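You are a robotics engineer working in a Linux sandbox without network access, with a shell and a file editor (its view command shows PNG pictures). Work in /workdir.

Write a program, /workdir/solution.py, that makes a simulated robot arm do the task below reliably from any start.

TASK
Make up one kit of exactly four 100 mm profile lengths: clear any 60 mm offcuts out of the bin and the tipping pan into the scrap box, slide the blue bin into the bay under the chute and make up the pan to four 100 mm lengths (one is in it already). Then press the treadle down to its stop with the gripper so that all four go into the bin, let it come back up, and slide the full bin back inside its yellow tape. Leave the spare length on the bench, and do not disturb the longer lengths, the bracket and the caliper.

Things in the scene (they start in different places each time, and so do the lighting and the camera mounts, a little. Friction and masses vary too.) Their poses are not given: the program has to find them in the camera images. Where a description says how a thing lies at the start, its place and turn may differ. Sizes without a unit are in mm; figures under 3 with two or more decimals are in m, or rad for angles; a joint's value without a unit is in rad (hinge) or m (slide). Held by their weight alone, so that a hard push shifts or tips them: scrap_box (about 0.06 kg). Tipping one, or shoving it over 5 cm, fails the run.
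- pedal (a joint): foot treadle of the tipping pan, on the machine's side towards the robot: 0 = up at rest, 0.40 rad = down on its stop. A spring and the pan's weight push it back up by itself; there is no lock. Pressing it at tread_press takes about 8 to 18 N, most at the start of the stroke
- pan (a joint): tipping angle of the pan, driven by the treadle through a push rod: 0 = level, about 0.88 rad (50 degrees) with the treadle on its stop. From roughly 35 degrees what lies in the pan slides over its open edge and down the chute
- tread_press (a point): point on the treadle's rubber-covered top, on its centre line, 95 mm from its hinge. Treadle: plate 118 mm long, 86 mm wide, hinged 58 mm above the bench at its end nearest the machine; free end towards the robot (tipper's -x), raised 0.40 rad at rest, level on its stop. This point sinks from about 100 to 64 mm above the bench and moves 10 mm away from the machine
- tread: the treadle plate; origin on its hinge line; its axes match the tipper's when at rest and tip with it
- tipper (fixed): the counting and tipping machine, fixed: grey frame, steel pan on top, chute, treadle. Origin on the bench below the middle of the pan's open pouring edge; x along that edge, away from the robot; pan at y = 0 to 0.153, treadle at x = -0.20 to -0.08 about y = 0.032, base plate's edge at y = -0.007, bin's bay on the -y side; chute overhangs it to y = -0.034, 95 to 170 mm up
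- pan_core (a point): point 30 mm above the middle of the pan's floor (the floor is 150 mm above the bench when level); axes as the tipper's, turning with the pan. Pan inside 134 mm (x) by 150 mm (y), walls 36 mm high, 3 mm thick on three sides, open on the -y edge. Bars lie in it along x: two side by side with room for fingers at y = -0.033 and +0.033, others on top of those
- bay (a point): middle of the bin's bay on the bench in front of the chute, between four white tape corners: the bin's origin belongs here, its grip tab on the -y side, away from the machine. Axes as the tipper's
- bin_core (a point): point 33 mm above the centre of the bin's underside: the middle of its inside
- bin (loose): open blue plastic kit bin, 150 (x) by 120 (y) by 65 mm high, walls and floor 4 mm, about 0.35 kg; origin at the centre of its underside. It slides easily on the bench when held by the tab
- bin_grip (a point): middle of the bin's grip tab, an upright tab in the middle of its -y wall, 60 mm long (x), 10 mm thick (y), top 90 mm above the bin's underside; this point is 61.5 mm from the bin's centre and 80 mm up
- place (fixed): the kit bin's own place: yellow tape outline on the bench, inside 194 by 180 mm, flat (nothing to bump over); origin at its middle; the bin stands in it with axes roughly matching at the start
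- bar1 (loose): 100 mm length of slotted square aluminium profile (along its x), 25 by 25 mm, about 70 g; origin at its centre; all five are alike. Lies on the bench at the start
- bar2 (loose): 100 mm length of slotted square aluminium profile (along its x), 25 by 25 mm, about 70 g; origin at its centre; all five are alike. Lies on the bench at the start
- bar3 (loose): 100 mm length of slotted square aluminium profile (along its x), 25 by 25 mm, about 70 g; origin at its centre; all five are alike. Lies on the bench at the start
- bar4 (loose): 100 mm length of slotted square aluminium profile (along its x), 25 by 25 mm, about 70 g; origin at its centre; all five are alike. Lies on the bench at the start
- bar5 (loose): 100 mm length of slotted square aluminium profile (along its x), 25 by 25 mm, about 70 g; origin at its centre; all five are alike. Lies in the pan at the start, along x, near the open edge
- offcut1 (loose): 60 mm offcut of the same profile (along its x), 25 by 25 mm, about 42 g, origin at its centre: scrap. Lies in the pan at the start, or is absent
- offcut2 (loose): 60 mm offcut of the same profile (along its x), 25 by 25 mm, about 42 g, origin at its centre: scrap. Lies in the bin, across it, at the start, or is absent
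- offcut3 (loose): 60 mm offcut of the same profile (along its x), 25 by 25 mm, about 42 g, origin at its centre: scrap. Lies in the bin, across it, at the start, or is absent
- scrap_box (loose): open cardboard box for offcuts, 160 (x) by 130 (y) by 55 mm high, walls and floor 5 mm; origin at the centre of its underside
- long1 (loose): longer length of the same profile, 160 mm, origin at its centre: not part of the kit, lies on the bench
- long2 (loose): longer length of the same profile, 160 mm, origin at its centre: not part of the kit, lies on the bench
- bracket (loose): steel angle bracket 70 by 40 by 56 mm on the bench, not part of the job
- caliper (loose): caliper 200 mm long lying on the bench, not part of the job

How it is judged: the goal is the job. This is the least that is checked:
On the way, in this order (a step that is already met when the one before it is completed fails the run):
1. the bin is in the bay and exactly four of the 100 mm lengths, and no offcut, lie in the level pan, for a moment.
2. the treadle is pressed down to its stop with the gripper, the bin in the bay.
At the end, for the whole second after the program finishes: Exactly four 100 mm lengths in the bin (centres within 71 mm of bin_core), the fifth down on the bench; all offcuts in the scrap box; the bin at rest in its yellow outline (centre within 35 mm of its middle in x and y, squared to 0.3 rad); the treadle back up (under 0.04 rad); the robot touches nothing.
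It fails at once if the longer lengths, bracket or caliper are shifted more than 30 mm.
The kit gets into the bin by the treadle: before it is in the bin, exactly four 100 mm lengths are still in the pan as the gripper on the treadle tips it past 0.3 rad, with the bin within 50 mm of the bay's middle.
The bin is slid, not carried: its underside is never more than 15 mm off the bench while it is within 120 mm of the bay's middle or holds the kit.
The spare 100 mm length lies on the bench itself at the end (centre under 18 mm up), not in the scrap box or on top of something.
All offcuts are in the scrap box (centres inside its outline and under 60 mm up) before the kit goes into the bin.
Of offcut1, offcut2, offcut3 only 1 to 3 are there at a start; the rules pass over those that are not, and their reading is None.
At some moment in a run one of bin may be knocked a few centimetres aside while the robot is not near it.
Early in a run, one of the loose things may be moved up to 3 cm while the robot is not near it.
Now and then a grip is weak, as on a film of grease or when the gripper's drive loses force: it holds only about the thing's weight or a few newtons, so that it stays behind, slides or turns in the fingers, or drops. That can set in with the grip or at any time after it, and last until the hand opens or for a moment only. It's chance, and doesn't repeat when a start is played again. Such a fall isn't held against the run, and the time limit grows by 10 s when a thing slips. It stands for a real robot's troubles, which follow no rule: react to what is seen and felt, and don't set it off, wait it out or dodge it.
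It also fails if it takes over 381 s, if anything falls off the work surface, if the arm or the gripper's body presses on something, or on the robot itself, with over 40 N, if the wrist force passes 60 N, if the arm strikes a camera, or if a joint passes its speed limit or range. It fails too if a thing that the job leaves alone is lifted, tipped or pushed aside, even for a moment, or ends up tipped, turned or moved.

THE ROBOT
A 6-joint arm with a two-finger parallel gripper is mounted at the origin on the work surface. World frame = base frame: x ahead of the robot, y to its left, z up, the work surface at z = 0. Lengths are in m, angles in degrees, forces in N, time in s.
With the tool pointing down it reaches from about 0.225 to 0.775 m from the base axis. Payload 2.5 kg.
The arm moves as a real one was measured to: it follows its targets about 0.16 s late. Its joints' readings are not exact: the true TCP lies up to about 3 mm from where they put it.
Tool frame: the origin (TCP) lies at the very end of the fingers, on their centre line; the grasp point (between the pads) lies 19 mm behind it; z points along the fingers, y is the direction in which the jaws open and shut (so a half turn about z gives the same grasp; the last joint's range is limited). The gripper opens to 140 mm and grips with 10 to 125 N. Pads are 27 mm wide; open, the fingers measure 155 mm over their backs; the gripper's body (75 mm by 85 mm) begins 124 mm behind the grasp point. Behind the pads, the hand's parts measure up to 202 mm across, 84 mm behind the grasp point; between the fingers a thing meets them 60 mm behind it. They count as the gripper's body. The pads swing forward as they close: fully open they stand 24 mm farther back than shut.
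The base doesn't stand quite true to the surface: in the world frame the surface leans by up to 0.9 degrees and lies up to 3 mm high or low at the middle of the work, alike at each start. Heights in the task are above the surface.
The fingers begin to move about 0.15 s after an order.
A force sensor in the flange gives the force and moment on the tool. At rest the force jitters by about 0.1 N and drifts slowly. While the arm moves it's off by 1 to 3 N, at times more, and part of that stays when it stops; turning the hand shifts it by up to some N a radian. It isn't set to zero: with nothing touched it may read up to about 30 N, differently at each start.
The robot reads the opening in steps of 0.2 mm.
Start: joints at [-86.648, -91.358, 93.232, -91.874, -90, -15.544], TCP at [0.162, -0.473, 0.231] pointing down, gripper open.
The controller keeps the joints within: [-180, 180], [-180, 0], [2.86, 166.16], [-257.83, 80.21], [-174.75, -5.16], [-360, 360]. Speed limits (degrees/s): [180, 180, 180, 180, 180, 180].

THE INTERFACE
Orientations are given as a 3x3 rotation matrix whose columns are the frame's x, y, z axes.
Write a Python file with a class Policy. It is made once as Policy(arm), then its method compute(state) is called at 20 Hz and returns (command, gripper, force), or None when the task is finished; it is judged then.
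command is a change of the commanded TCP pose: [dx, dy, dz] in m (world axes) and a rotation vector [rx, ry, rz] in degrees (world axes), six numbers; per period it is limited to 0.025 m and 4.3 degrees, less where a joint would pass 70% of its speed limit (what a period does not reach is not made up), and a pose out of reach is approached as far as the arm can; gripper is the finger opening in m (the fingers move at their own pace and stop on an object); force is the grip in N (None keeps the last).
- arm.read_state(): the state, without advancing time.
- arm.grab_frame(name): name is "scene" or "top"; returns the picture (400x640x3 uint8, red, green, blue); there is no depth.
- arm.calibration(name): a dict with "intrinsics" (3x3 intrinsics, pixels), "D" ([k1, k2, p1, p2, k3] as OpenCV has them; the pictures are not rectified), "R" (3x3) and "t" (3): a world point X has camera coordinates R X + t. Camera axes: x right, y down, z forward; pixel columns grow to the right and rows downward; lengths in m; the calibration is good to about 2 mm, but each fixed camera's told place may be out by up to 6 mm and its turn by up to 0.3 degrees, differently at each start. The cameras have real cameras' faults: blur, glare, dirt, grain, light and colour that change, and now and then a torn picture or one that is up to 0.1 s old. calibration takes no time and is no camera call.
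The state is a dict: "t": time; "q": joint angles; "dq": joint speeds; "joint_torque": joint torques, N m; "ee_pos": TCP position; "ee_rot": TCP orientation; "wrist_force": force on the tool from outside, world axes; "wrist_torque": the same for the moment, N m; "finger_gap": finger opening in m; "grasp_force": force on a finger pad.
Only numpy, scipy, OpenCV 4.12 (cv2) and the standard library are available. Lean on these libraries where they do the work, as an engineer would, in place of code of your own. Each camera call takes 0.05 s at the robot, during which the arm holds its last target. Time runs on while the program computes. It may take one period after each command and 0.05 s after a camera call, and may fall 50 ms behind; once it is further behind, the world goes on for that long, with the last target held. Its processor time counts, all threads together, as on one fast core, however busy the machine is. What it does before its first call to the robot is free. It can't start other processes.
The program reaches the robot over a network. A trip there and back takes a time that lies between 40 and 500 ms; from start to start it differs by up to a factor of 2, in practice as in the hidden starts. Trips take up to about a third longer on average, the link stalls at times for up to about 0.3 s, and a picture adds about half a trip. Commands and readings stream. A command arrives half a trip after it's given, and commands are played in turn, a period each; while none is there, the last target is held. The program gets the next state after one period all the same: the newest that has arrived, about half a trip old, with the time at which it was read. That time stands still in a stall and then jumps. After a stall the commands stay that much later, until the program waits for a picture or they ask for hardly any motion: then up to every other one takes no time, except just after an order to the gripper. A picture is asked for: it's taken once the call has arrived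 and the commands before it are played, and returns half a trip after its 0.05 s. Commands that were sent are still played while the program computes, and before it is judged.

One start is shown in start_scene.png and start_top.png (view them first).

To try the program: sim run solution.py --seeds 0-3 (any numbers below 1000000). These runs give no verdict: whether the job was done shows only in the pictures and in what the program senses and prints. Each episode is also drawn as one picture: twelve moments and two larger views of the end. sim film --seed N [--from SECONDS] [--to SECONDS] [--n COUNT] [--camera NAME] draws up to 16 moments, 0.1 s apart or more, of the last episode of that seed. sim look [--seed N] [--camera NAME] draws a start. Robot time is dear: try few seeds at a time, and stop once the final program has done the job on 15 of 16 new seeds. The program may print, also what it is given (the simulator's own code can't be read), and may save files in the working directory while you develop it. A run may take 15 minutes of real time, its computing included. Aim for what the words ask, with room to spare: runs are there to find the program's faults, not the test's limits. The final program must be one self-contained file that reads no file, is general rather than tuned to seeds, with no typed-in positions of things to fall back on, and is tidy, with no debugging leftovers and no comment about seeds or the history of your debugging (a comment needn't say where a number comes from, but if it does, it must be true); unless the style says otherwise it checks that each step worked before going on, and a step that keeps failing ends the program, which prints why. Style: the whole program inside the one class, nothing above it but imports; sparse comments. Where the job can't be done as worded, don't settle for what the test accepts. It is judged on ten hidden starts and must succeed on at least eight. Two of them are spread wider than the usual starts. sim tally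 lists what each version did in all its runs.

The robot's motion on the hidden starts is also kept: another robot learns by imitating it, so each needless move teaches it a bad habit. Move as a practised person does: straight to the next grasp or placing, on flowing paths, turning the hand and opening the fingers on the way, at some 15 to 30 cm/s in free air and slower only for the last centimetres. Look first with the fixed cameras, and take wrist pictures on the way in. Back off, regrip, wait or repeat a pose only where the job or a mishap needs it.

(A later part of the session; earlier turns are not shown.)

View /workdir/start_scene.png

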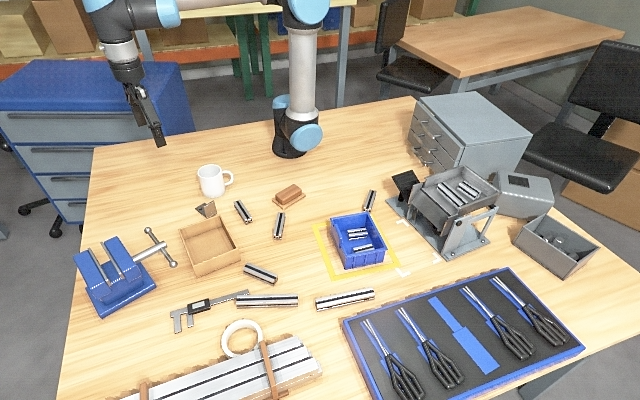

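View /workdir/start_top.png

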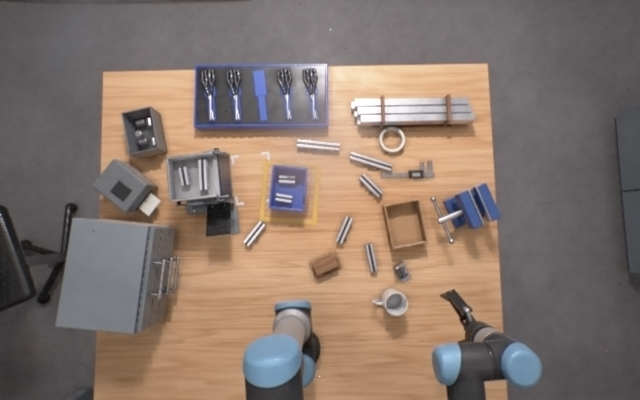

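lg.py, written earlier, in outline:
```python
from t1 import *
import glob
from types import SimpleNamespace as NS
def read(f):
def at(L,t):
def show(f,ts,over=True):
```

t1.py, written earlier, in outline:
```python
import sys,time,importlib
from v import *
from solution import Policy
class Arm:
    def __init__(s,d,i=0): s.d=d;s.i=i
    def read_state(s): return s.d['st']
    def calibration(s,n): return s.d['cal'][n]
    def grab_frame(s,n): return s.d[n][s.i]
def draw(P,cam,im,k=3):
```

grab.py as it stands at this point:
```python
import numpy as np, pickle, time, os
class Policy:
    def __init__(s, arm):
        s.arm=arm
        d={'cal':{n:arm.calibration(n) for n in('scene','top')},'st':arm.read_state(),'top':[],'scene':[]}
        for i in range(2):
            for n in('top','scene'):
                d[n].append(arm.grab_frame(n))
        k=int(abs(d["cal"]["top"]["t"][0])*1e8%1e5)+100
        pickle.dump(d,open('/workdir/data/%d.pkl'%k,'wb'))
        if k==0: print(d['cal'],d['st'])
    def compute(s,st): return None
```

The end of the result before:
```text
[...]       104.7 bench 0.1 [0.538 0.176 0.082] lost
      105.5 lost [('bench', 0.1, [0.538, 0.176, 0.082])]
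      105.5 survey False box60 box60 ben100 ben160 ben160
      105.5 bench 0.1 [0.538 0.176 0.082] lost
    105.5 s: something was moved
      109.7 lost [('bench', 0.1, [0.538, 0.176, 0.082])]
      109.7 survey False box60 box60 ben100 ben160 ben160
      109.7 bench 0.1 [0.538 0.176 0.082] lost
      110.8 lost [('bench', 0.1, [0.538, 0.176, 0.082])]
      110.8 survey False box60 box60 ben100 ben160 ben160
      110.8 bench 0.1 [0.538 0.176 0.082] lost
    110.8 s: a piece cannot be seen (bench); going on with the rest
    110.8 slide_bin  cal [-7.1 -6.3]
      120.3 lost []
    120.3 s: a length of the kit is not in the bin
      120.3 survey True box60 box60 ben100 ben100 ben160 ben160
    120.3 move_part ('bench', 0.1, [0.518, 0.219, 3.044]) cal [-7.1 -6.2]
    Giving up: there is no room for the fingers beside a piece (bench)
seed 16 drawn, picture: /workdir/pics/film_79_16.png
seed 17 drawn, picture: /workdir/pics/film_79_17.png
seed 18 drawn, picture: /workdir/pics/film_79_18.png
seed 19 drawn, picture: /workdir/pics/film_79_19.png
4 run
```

```bash
cd /workdir && export OPENBLAS_NUM_THREADS=1; python3 lg.py tr 21155_3086 39.5 44.2 2; python3 - <<'EOF'
from lg import *
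L=read('21155_6122');S=[x[1] for x in L if x[0]=='st'];F=np.array([s['wrist_force'] for s in S]);m=np.median(F,0)
print([(round(s['t'],2),round(np.linalg.norm(f-m))) for s,f in zip(S,F) if np.linalg.norm(f-m)>22])
EOF
python3 lg.py tr 21155_6122 24 31 3; python3 lg.py ov 21155_4720 0 47 77.5; cp pics/a.png pics/c.png;  python3 lg.py ov 21155_3086 35.8 39.5 48.5
```

View /workdir/pics/c.png

View /workdir/pics/a.png

```text
39.51 [459.5 153.5  27. ] [460.2 152.5 156.5] [3.1 0.6 8.6] [ 0.25 -0.19 -0.11] [-2.59  0.  ] [0. 0.] 31 31.1 0.0
39.61 [459.5 153.5  22.5] [460.3 153.2 129.2] [ 4.  -0.6  8.2] [ 0.23 -0.21 -0.11] [-2.59  0.  ] [0. 0.] 31 31.1 0.0
39.73 [459.5 153.5  18. ] [460.4 153.4  96.8] [ 4.4 -0.1  6.4] [ 0.26 -0.21 -0.11] [-2.59  0.  ] [ 0. -0.] 31 31.1 0.0
39.82 [459.5 153.5  13.5] [460.2 153.5  73. ] [3.5 0.6 5.8] [ 0.24 -0.22 -0.12] [-2.59  0.  ] [-0. -0.] 31 31.1 0.0
39.87 [459.5 153.5   9.6] [460.  153.4  61.6] [ 3.8 -0.1  6.9] [ 0.22 -0.19 -0.1 ] [-2.59  0.  ] [-0. -0.] 31 31.1 0.0
39.90 [459.5 153.5   9. ] [459.9 153.4  54.9] [3.8 0.1 6.6] [ 0.23 -0.25 -0.11] [-2.59 -0.  ] [-0. -0.] 0 31.1 0.0
41.11 [459.5 153.5  12.8] [459.6 153.5   9.1] [4.2 0.7 8.8] [ 0.22 -0.24 -0.11] [-2.59  0.  ] [0. 0.] 0 24.3 12.7
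41.20 [459.5 153.5  23.7] [459.6 153.5   9.1] [4.4 0.6 8.6] [ 0.22 -0.24 -0.12] [-2.59  0.  ] [0. 0.] 0 24.3 12.7
41.31 [459.5 153.5  41.5] [459.6 153.5   9.1] [4.1 0.6 8.8] [ 0.22 -0.25 -0.11] [-2.59  0.  ] [0. 0.] 0 24.3 12.7
41.42 [459.5 153.5  66.4] [459.5 153.5   9.1] [3.9 0.4 6.9] [ 0.23 -0.2  -0.1 ] [-2.59  0.  ] [ 0. -0.] 0 24.3 12.6
41.48 [459.5 153.5  94.4] [459.3 153.4   9.7] [3.9 0.1 6.8] [ 0.21 -0.21 -0.12] [-2.59  0.  ] [-0. -0.] 0 24.3 12.5
41.56 [459.5 153.5 122.4] [459.2 153.4  13. ] [ 3.6 -0.   6.2] [ 0.19 -0.17 -0.11] [-2.59  0.  ] [-0. -0.] 0 24.3 12.5
41.71 [459.5 153.5 150.4] [459.3 153.5  29.4] [ 3.9 -0.4  5.3] [ 0.2  -0.19 -0.11] [-2.59  0.  ] [-0. -0.] 0 24.3 12.5
41.79 [459.5 153.5 178.4] [459.6 153.5  44.8] [ 2.9 -0.1  7.2] [ 0.2  -0.19 -0.1 ] [-2.59  0.  ] [-0. -0.] 0 24.3 12.5
41.88 [460.2 154.9 205.9] [459.8 153.5  61.4] [ 2.8 -1.   5.7] [ 0.18 -0.15 -0.1 ] [-2.6  0. ] [-0. -0.] 0 24.3 12.5
42.00 [463.4 161.5 227. ] [459.8 153.5  91.6] [ 4.4 -0.3  3.5] [ 0.07 -0.04 -0.11] [-2.62  0.  ] [-0. -0.] 0 24.3 12.1
42.11 [469.2 173.4 240.3] [460.  153.4 120.9] [4.2 0.2 7. ] [-0.06  0.18 -0.11] [-2.66  0.  ] [-0. -0.] 0 24.3 12.4
42.21 [477.8 191.  246.5] [460.1 153.4 148.7] [2.7 0.3 5.7] [-0.09  0.23 -0.1 ] [-2.72  0.  ] [-0. -0.] 0 24.3 12.7
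42.31 [488.1 211.9 247. ] [460.3 153.7 176.7] [ 1.7 -0.6  7. ] [-0.23  0.45 -0.09] [-2.79  0.  ] [-0. -0.] 0 24.3 12.8
42.38 [498.3 232.8 247. ] [461.1 155.3 196.6] [ 2.4 -1.5  7.2] [-0.29  0.48 -0.07] [-2.86  0.  ] [-0. -0.] 0 24.3 12.8
42.51 [508.5 253.7 247. ] [464.8 163.  223.2] [ 2.6 -1.8  6.6] [-0.32  0.45 -0.11] [-2.93  0.  ] [ 0. -0.] 0 24.3 12.9
42.60 [518.7 274.6 247. ] [469.9 173.6 236.1] [ 3.2 -0.4  7.1] [ 0.03 -0.04 -0.09] [-3.  0.] [ 0. -0.] 0 24.3 13.0
42.72 [529.  295.4 246.1] [479.6 193.2 244.3] [3.6 0.2 9.2] [ 0.15 -0.2  -0.09] [-3.08  0.  ] [0. 0.] 0 24.3 13.0
42.79 [537.7 313.3 239.2] [486.7 207.7 246.1] [2.8 2.  7. ] [-0.35 -0.37 -0.17] [-3.14  0.  ] [0. 0.] 0 24.3 13.1
42.89 [477.8 191.  246.5] [497.4 225.6 247.4] [  6.6 -22.1  11.2] [-8.56 -1.58 -0.29] [-2.72  0.  ] [ 0.   -0.01] 0 24.6 44.2
43.01 [477.8 191.  246.5] [510.1 246.9 247.9] [  8.1 -36.5  19.1] [-15.09  -2.08   0.1 ] [-2.72  0.  ] [ 0.   -0.01] 0 24.8 85.6
43.07 [477.8 191.  246.5] [514.9 263.5 247.5] [3.3 1.9 8.1] [ 0.46 -0.22 -0.06] [-2.72  0.  ] [ 0. -0.] 0 24.8 32.0
43.21 [477.8 191.  246.5] [528.7 293.4 244.9] [4.7 2.5 8.1] [ 0.4  -0.29 -0.05] [-2.72  0.  ] [0. 0.] 0 24.8 25.4
43.32 [477.8 191.  246.5] [534.5 306.5 238.1] [5.9 5.3 6.1] [ 0.87 -0.6  -0.06] [-2.72  0.  ] [-0.  0.] 0 24.8 25.3
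43.39 [477.8 191.  246.5] [530.4 298.4 236.4] [3.8 3.2 7.2] [ 0.62 -0.46 -0.07] [-2.72  0.  ] [-0. -0.] 0 24.8 25.3
43.50 [477.8 191.  246.5] [518.  271.7 238.6] [5.  2.1 6.1] [ 0.35 -0.37 -0.07] [-2.72  0.  ] [-0. -0.] 0 24.8 25.3
43.58 [477.8 191.  246.5] [506.3 246.7 241.5] [6.1 0.8 8.4] [ 0.29 -0.81 -0.1 ] [-2.72  0.  ] [-0. -0.] 0 24.8 16.3
43.71 [477.8 191.  246.5] [488.6 210.2 245.4] [ 4.5 -2.   9.1] [-0.09 -0.6  -0.1 ] [-2.72  0.  ] [ 0. -0.] 0 24.3 9.7
43.82 [477.8 191.  246.5] [481.  196.4 246.5] [ 3.1 -0.1  6.9] [ 0.06 -0.13 -0.11] [-2.72  0.  ] [ 0. -0.] 38 24.3 9.9
43.89 [477.4 190.1 246.5] [479.2 193.2 246.6] [3.9 0.7 7.1] [ 0.16 -0.2  -0.1 ] [-2.72  0.  ] [ 0. -0.] 38 24.3 9.9
44.00 [474.5 184.1 246.3] [478.2 191.6 246.5] [4.  0.3 7.1] [ 0.19 -0.21 -0.09] [-2.71  0.  ] [ 0. -0.] 38 24.3 9.9
44.10 [468.9 172.2 246. ] [477.9 191.2 246.5] [4.  1.1 6.7] [ 0.22 -0.23 -0.09] [-2.68  0.  ] [-0. -0.] 38 24.3 9.9
[(59.35, 30), (59.4, 46), (59.45, 57), (59.48, 58), (59.53, 52), (59.6, 23), (93.79, 22), (93.85, 23), (93.89, 23), (93.95, 24), (93.99, 24), (94.05, 24), (94.09, 24), (94.13, 24), (94.19, 24), (94.23, 24)]
24.03 [ 558.7 -148.5   32.1] [ 558.2 -153.3  114.8] [16.8  2.5 -3.7] [-0.05  0.45 -0.17] [-1.43  0.  ] [ 0. -0.] 83 82.9 0.0
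24.18 [ 558.7 -148.5   23.2] [ 559.  -149.8   84.2] [16.8  1.4 -6.3] [-0.08  0.45 -0.16] [-1.43  0.  ] [ 0. -0.] 66 82.9 0.0
24.34 [ 558.7 -148.5   16.5] [ 558.8 -148.7   48.9] [16.6  2.3 -6.9] [-0.11  0.47 -0.17] [-1.43  0.  ] [-0.  0.] 66 82.9 0.0
24.49 [ 558.7 -148.5   10. ] [ 558.6 -148.5   30.7] [16.1  2.1 -6.3] [-0.15  0.45 -0.19] [-1.43  0.  ] [-0.  0.] 66 82.9 0.0
24.63 [ 558.7 -148.5    9. ] [ 558.6 -148.5   22.1] [16.3  2.4 -4.8] [-0.14  0.46 -0.19] [-1.43 -0.  ] [-0.  0.] 0 66.5 0.0
25.61 [ 558.7 -148.5   12.8] [ 558.7 -148.5    9.1] [16.3  2.3 -4.8] [-0.17  0.42 -0.19] [-1.43  0.  ] [ 0. -0.] 0 59.8 3.1
25.75 [ 558.7 -148.5   31.7] [ 558.7 -148.5    9.1] [16.1  2.4 -4.8] [-0.14  0.4  -0.18] [-1.43  0.  ] [ 0. -0.] 0 59.8 2.9
25.91 [ 558.7 -148.5   66.4] [ 558.5 -148.4   11.7] [16.3  2.1 -6.4] [-0.12  0.46 -0.18] [-1.43  0.  ] [-0.  0.] 0 59.8 2.7
26.05 [ 558.7 -148.9  108.4] [ 558.6 -148.4   23.9] [17.   3.1 -5.1] [-0.14  0.41 -0.2 ] [-1.43  0.  ] [-0.  0.] 0 57.6 0.0
26.20 [ 558.7 -153.7  140.5] [ 558.7 -148.5   49. ] [17.5  2.2 -6.7] [-0.12  0.47 -0.16] [-1.41  0.  ] [-0.  0.] 0 1.2 0.0
26.34 [ 558.6 -162.7  150. ] [ 559.1 -148.9   84.4] [16.1  2.2 -5.5] [-0.11  0.43 -0.16] [-1.36  0.  ] [-0.  0.] 0 0.0 0.0
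26.48 [ 558.6 -164.   149.4] [ 559.4 -151.2  119.9] [15.6  3.1 -4. ] [-0.07  0.4  -0.17] [-1.35  0.  ] [ 0. -0.] 83 0.0 0.0
27.53 [ 558.7 -156.7  142.1] [ 558.5 -164.6  150. ] [16.5  2.4 -5.4] [-0.11  0.43 -0.14] [-1.39  0.  ] [-0.  0.] 83 0.0 0.0
27.68 [ 558.8 -151.1  119.4] [ 558.6 -164.2  149.6] [16.2  2.2 -5. ] [-0.13  0.44 -0.12] [-1.42  0.  ] [ 0. -0.] 83 0.0 0.0
27.83 [ 558.9 -149.5   80.6] [ 558.8 -160.   145.1] [15.9  2.5 -3.4] [-0.13  0.45 -0.14] [-1.43  0.  ] [ 0. -0.] 83 34.7 0.0
27.98 [ 558.9 -149.5   46.1] [ 559.1 -154.2  130.8] [17.   2.2 -3.8] [-0.07  0.48 -0.14] [-1.43  0.  ] [ 0. -0.] 83 70.1 0.0
28.13 [ 558.9 -149.5   27.7] [ 559.5 -150.8   98.1] [15.8  2.9 -5.4] [-0.1   0.45 -0.15] [-1.43  0.  ] [ 0. -0.] 83 82.9 0.0
28.27 [ 558.9 -149.5   20.6] [ 559.2 -149.9   63.9] [16.4  3.2 -5.7] [-0.12  0.46 -0.17] [-1.43  0.  ] [-0.  0.] 66 82.9 0.0
28.42 [ 558.9 -149.5   13.8] [ 558.8 -149.6   39.1] [15.4  2.3 -7.6] [-0.13  0.44 -0.15] [-1.43  0.  ] [-0.  0.] 66 82.9 0.0
28.58 [ 558.9 -149.5    9. ] [ 558.8 -149.5   24.9] [16.3  2.4 -5.8] [-0.13  0.44 -0.18] [-1.43 -0.  ] [-0.  0.] 66 77.1 0.0
29.29 [ 558.9 -149.5   10. ] [ 559.  -149.6    9.2] [16.4  2.7 -5.4] [-0.11  0.45 -0.17] [-1.43  0.  ] [ 0. -0.] 0 59.5 11.4
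29.29 [ 558.9 -149.5   23.7] [ 559.  -149.6    9.2] [16.4  2.7 -5.4] [-0.11  0.45 -0.17] [-1.43  0.  ] [ 0. -0.] 0 59.5 11.4
29.60 [ 558.9 -149.5   53.1] [ 558.9 -149.5    9. ] [16.6  2.2 -4.9] [-0.14  0.44 -0.18] [-1.43  0.  ] [ 0. -0.] 0 60.0 1.4
29.74 [ 558.9 -149.5   94.4] [ 558.8 -149.5    9.2] [16.5  2.  -5. ] [-0.12  0.46 -0.16] [-1.43  0.  ] [-0.  0.] 0 60.0 0.9
29.90 [ 558.9 -152.4  131.9] [ 558.6 -149.4   16.1] [15.6  1.9 -6.6] [-0.13  0.41 -0.17] [-1.42  0.  ] [-0.  0.] 0 60.0 1.0
30.05 [ 558.8 -161.3  149.4] [ 558.8 -149.5   36.6] [15.9  2.6 -6.5] [-0.12  0.43 -0.16] [-1.37  0.  ] [-0.  0.] 0 29.2 0.0
30.19 [ 558.7 -173.5  149.6] [ 559.2 -149.7   69. ] [16.4  3.4 -4.8] [-0.11  0.42 -0.17] [-1.31  0.  ] [-0.  0.] 0 0.0 0.0
30.33 [ 558.7 -176.7  149.4] [ 559.5 -150.9  106.2] [16.2  2.8 -4.8] [-0.1   0.41 -0.19] [-1.29  0.  ] [ 0. -0.] 0 0.0 0.0
0.675
47.1
77.6417
35.875
41.0583
48.6083
```

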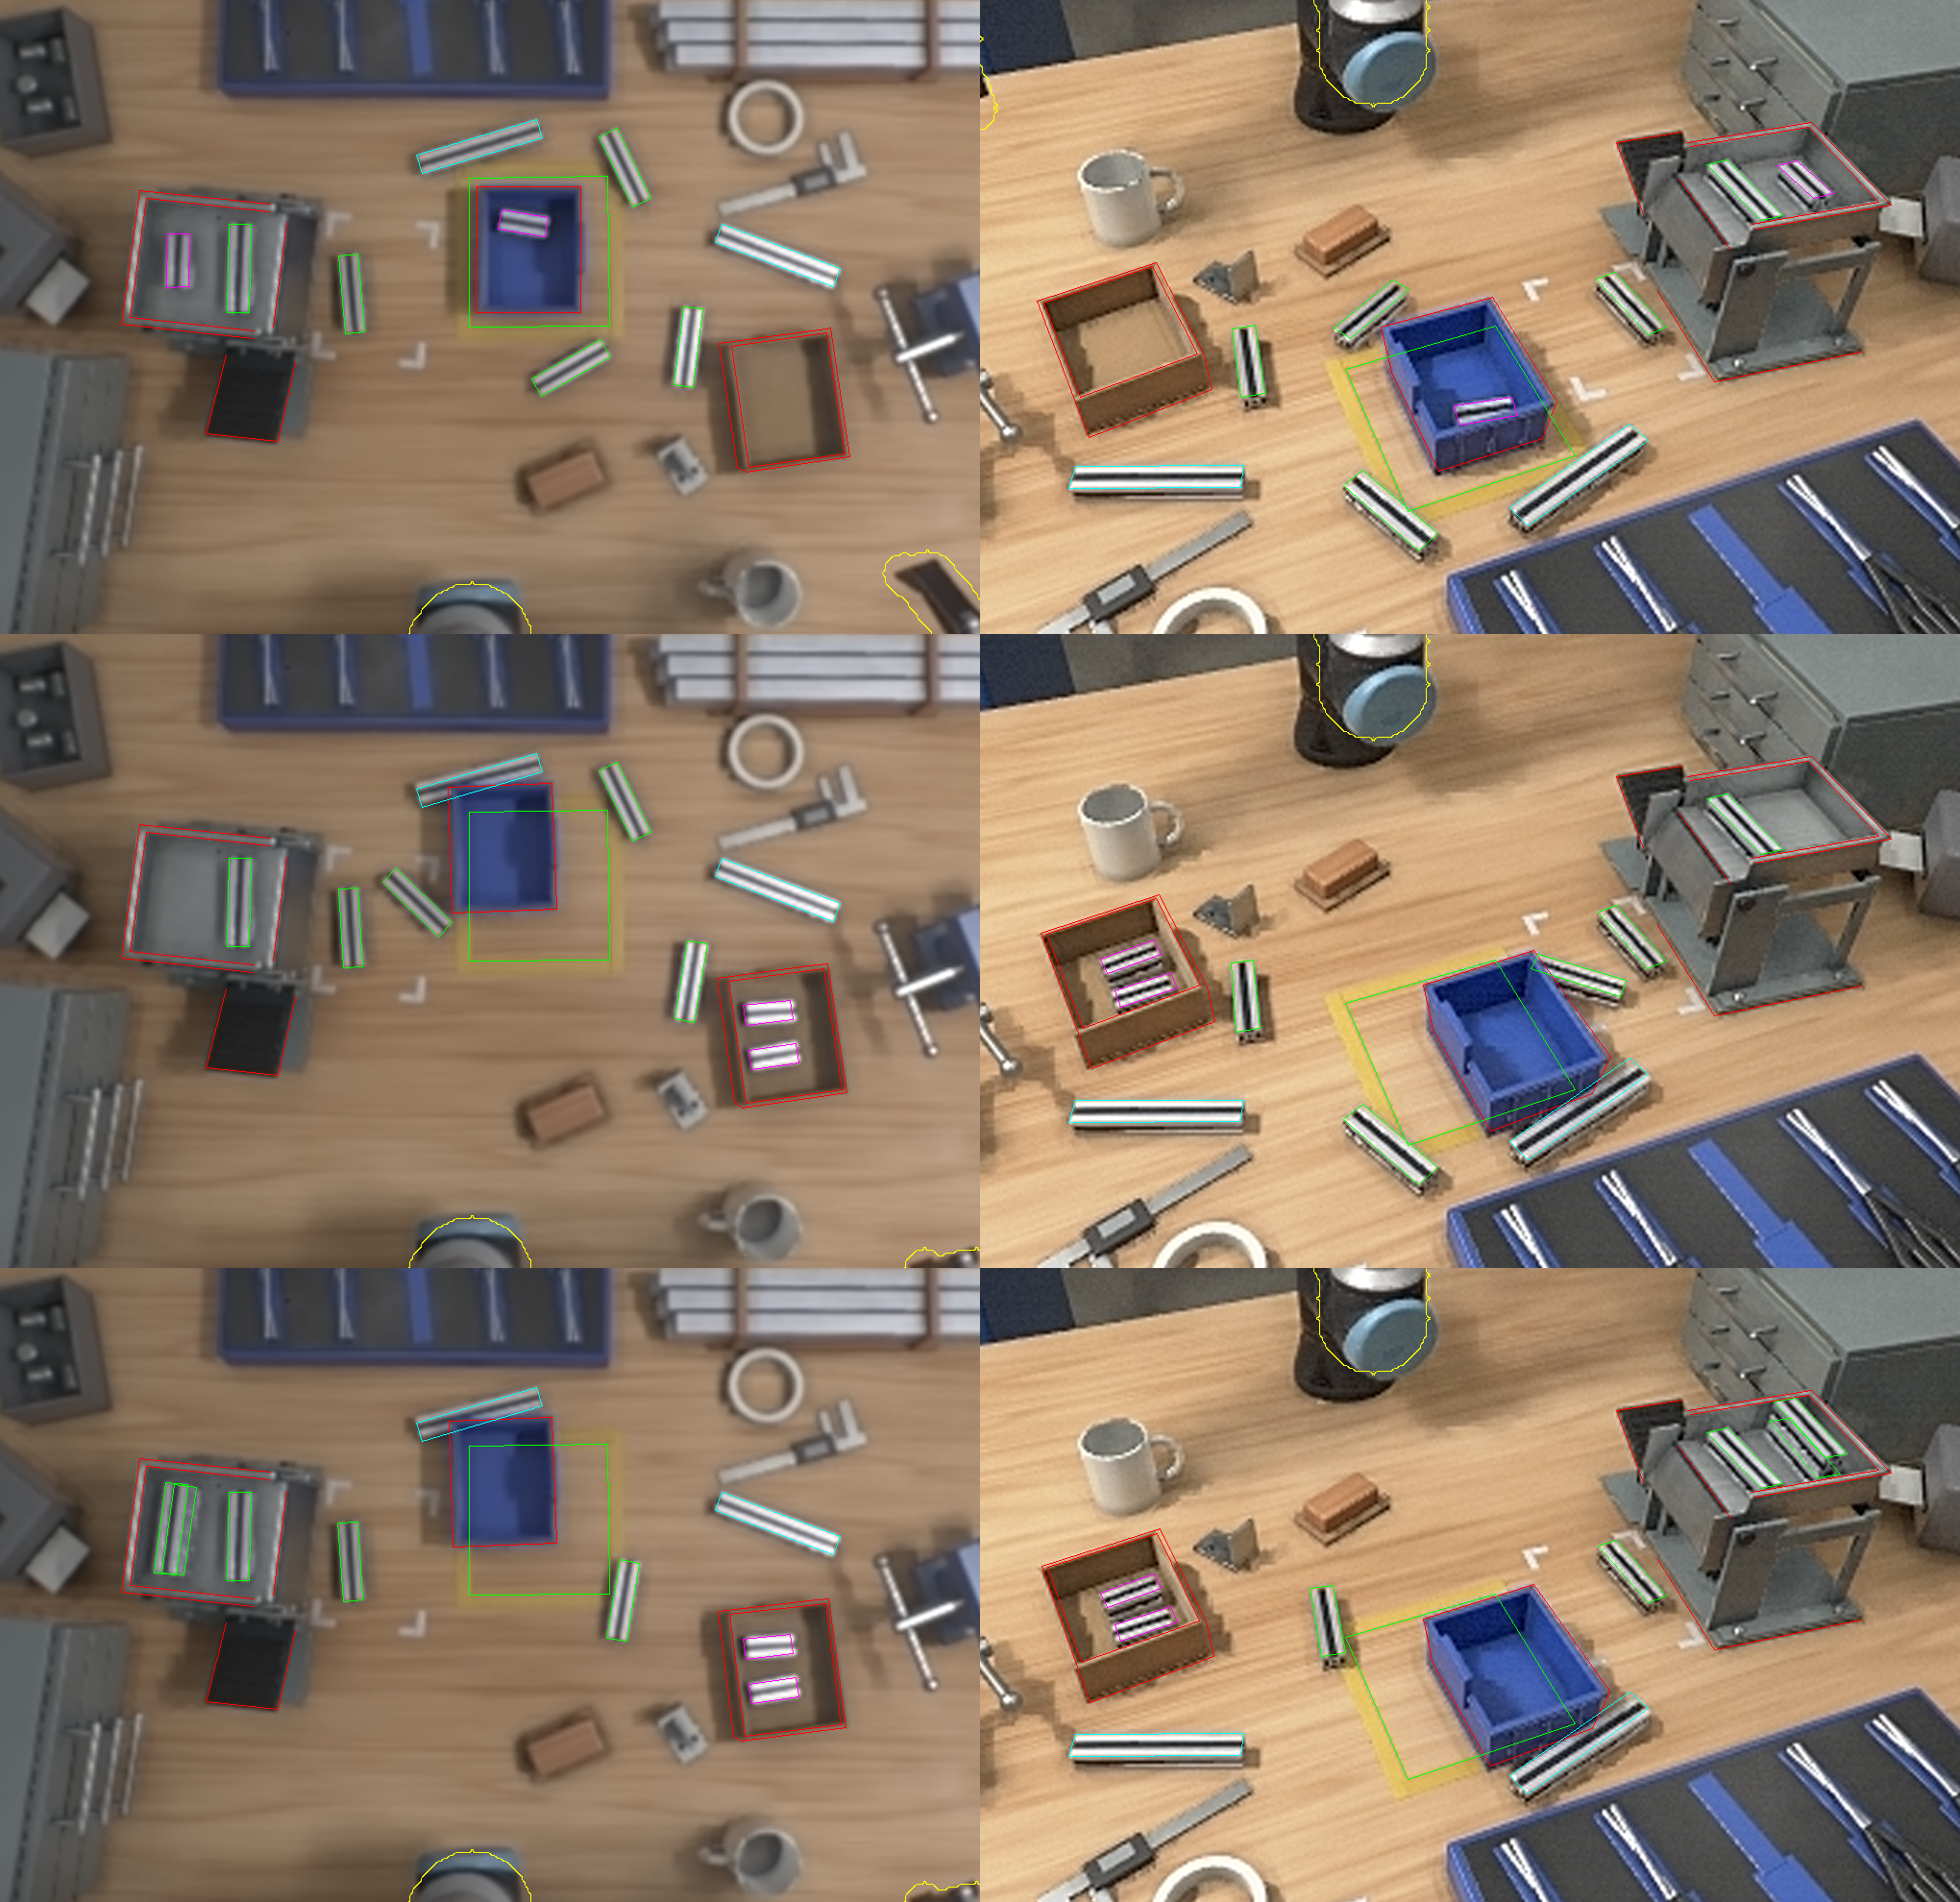

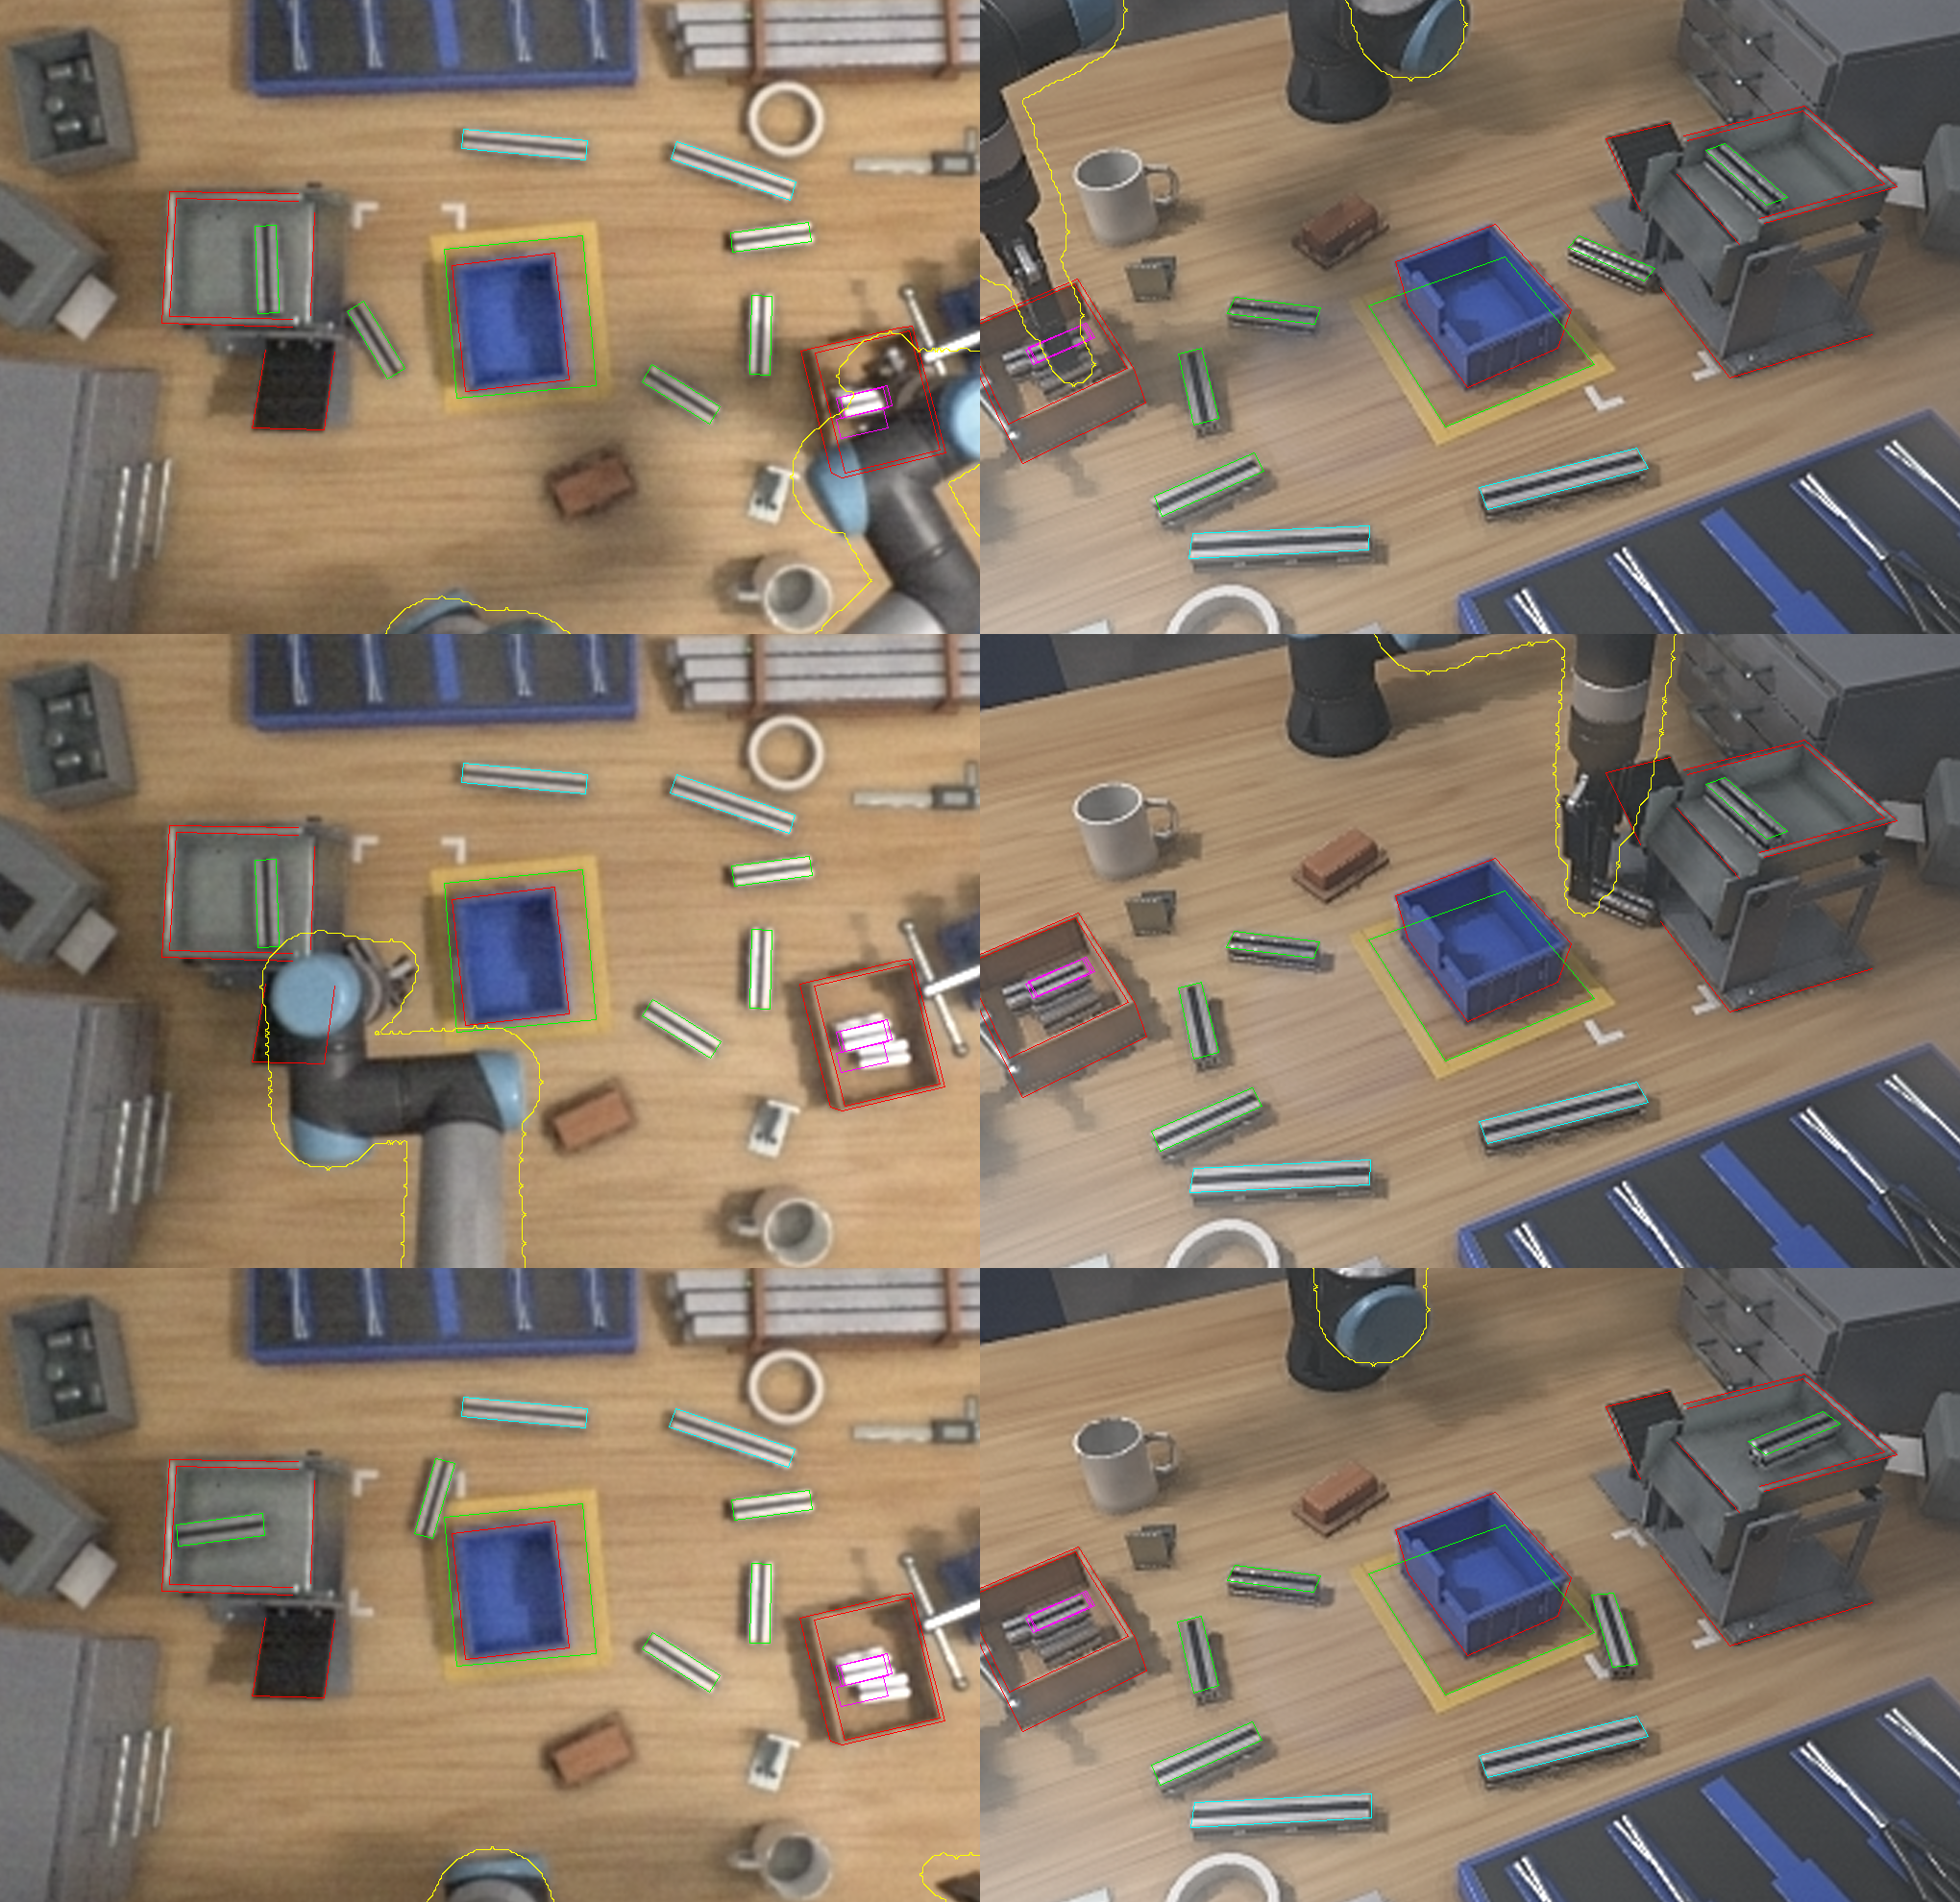

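```bash
cd /workdir && export OPENBLAS_NUM_THREADS=1; sed -i 's/for i in range(2)/for i in range(1)/' grab.py; sim run grab.py --seeds 38-69 | tail -1; k=36; for f in $(ls -tr data | grep -E '^[0-9]{3,}'); do mv data/$f data/$k.pkl; k=$((k+1)); done; cat > t26.py <<'EOF'
from t1 import *
import os
np.set_printoptions(precision=3,suppress=True,linewidth=200)
for k in range(len(os.listdir('data'))):
    P=Policy(Arm(load(k)))
    try: P.first_look()
    except Exception as e: print(k,'ERR',e);continue
    n=[len(P.bars('bench')),len(P.bars('pan')),sum(p.length==.16 for p in P.parts),sum(p.length==.06 and p.where=='bench' for p in P.parts),len(P.lost())]
    if n!=[4,1,2,0,0]: print(k,'COUNT',n)
    lane=np.linspace(P.frames['bin'],P.bay(),12)
    inl=sum(P.room_beside_bin(lane,P.footprint(p)).min()<.005 for p in P.bars('bench'))
    if inl>2: print(k,'in lane',inl)
    for p in P.parts:
        if p.length>.15: continue
        g=P.plan_grasp(p);r=P.relative(P.frames['tipper'],p.pose)
        if g.room<.004 or (p.where=='bench' and r[1]>-.1): print(k,p.where,p.length,r[:2],round(P.half_turn(r[2]),2),'room',round(g.room*1e3,1),np.array(g.offset),round(g.opening*1e3))
EOF
python3 t26.py
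```

```text
32 run
8 bench 0.1 [-0.179 -0.095] 0.51 room 11.5 [0 0 0] 48
9 bench 0.1 [-0.202 -0.092] -0.31 room 12.4 [0 0 0] 55
14 bench 0.1 [-0.137 -0.085] -0.58 room 9.0 [0 0 0] 43
15 bench 0.1 [-0.082 -0.081] 0.59 room 15.0 [-0.032  0.     0.   ] 55
18 bench 0.1 [-0.008 -0.059] 0.21 room -17.9 [0 0 0] 70
22 pan 0.06 [0.004 0.121] 0.31 room 2.7 [0 0 0] 31
23 bench 0.1 [-0.137 -0.069] 0.2 room 2.0 [0 0 0] 31
28 pan 0.06 [-0.018  0.122] 0.32 room 3.0 [-0.006  0.     0.   ] 31
30 bench 0.1 [-0.107 -0.099] -0.59 room 5.9 [0 0 0] 70
33 bench 0.1 [-0.046 -0.095] 0.68 room 6.8 [-0.032  0.     0.   ] 70
35 bench 0.1 [-0.167 -0.091] -0.28 room 11.5 [0 0 0] 48
38 bench 0.1 [-0.073 -0.334] -0.07 room 3.0 [0 0 0] 31
41 bench 0.1 [-0.185 -0.096] 0.8 room 22.5 [0 0 0] 70
43 bench 0.1 [-0.098 -0.076] -0.37 room -6.7 [0.032 0.    0.   ] 39
47 COUNT [4, 1, 2, 1, 0]
47 bench 0.1 [-0.178 -0.096] -1.13 room 22.5 [0 0 0] 70
47 bench 0.06 [-0.326  0.377] -0.2 room 22.5 [0 0 0] 70
53 bench 0.1 [-0.062 -0.065] 0.05 room -19.3 [0.016 0.    0.   ] 70
55 bench 0.1 [-0.083 -0.062] 0.09 room -15.4 [-0.016  0.     0.   ] 55
59 pan 0.1 [0.037 0.069] 1.35 room 3.0 [0 0 0] 31
63 COUNT [4, 1, 1, 1, 0]
66 bench 0.1 [-0.05  -0.097] -0.14 room 9.0 [-0.032  0.     0.   ] 43
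```

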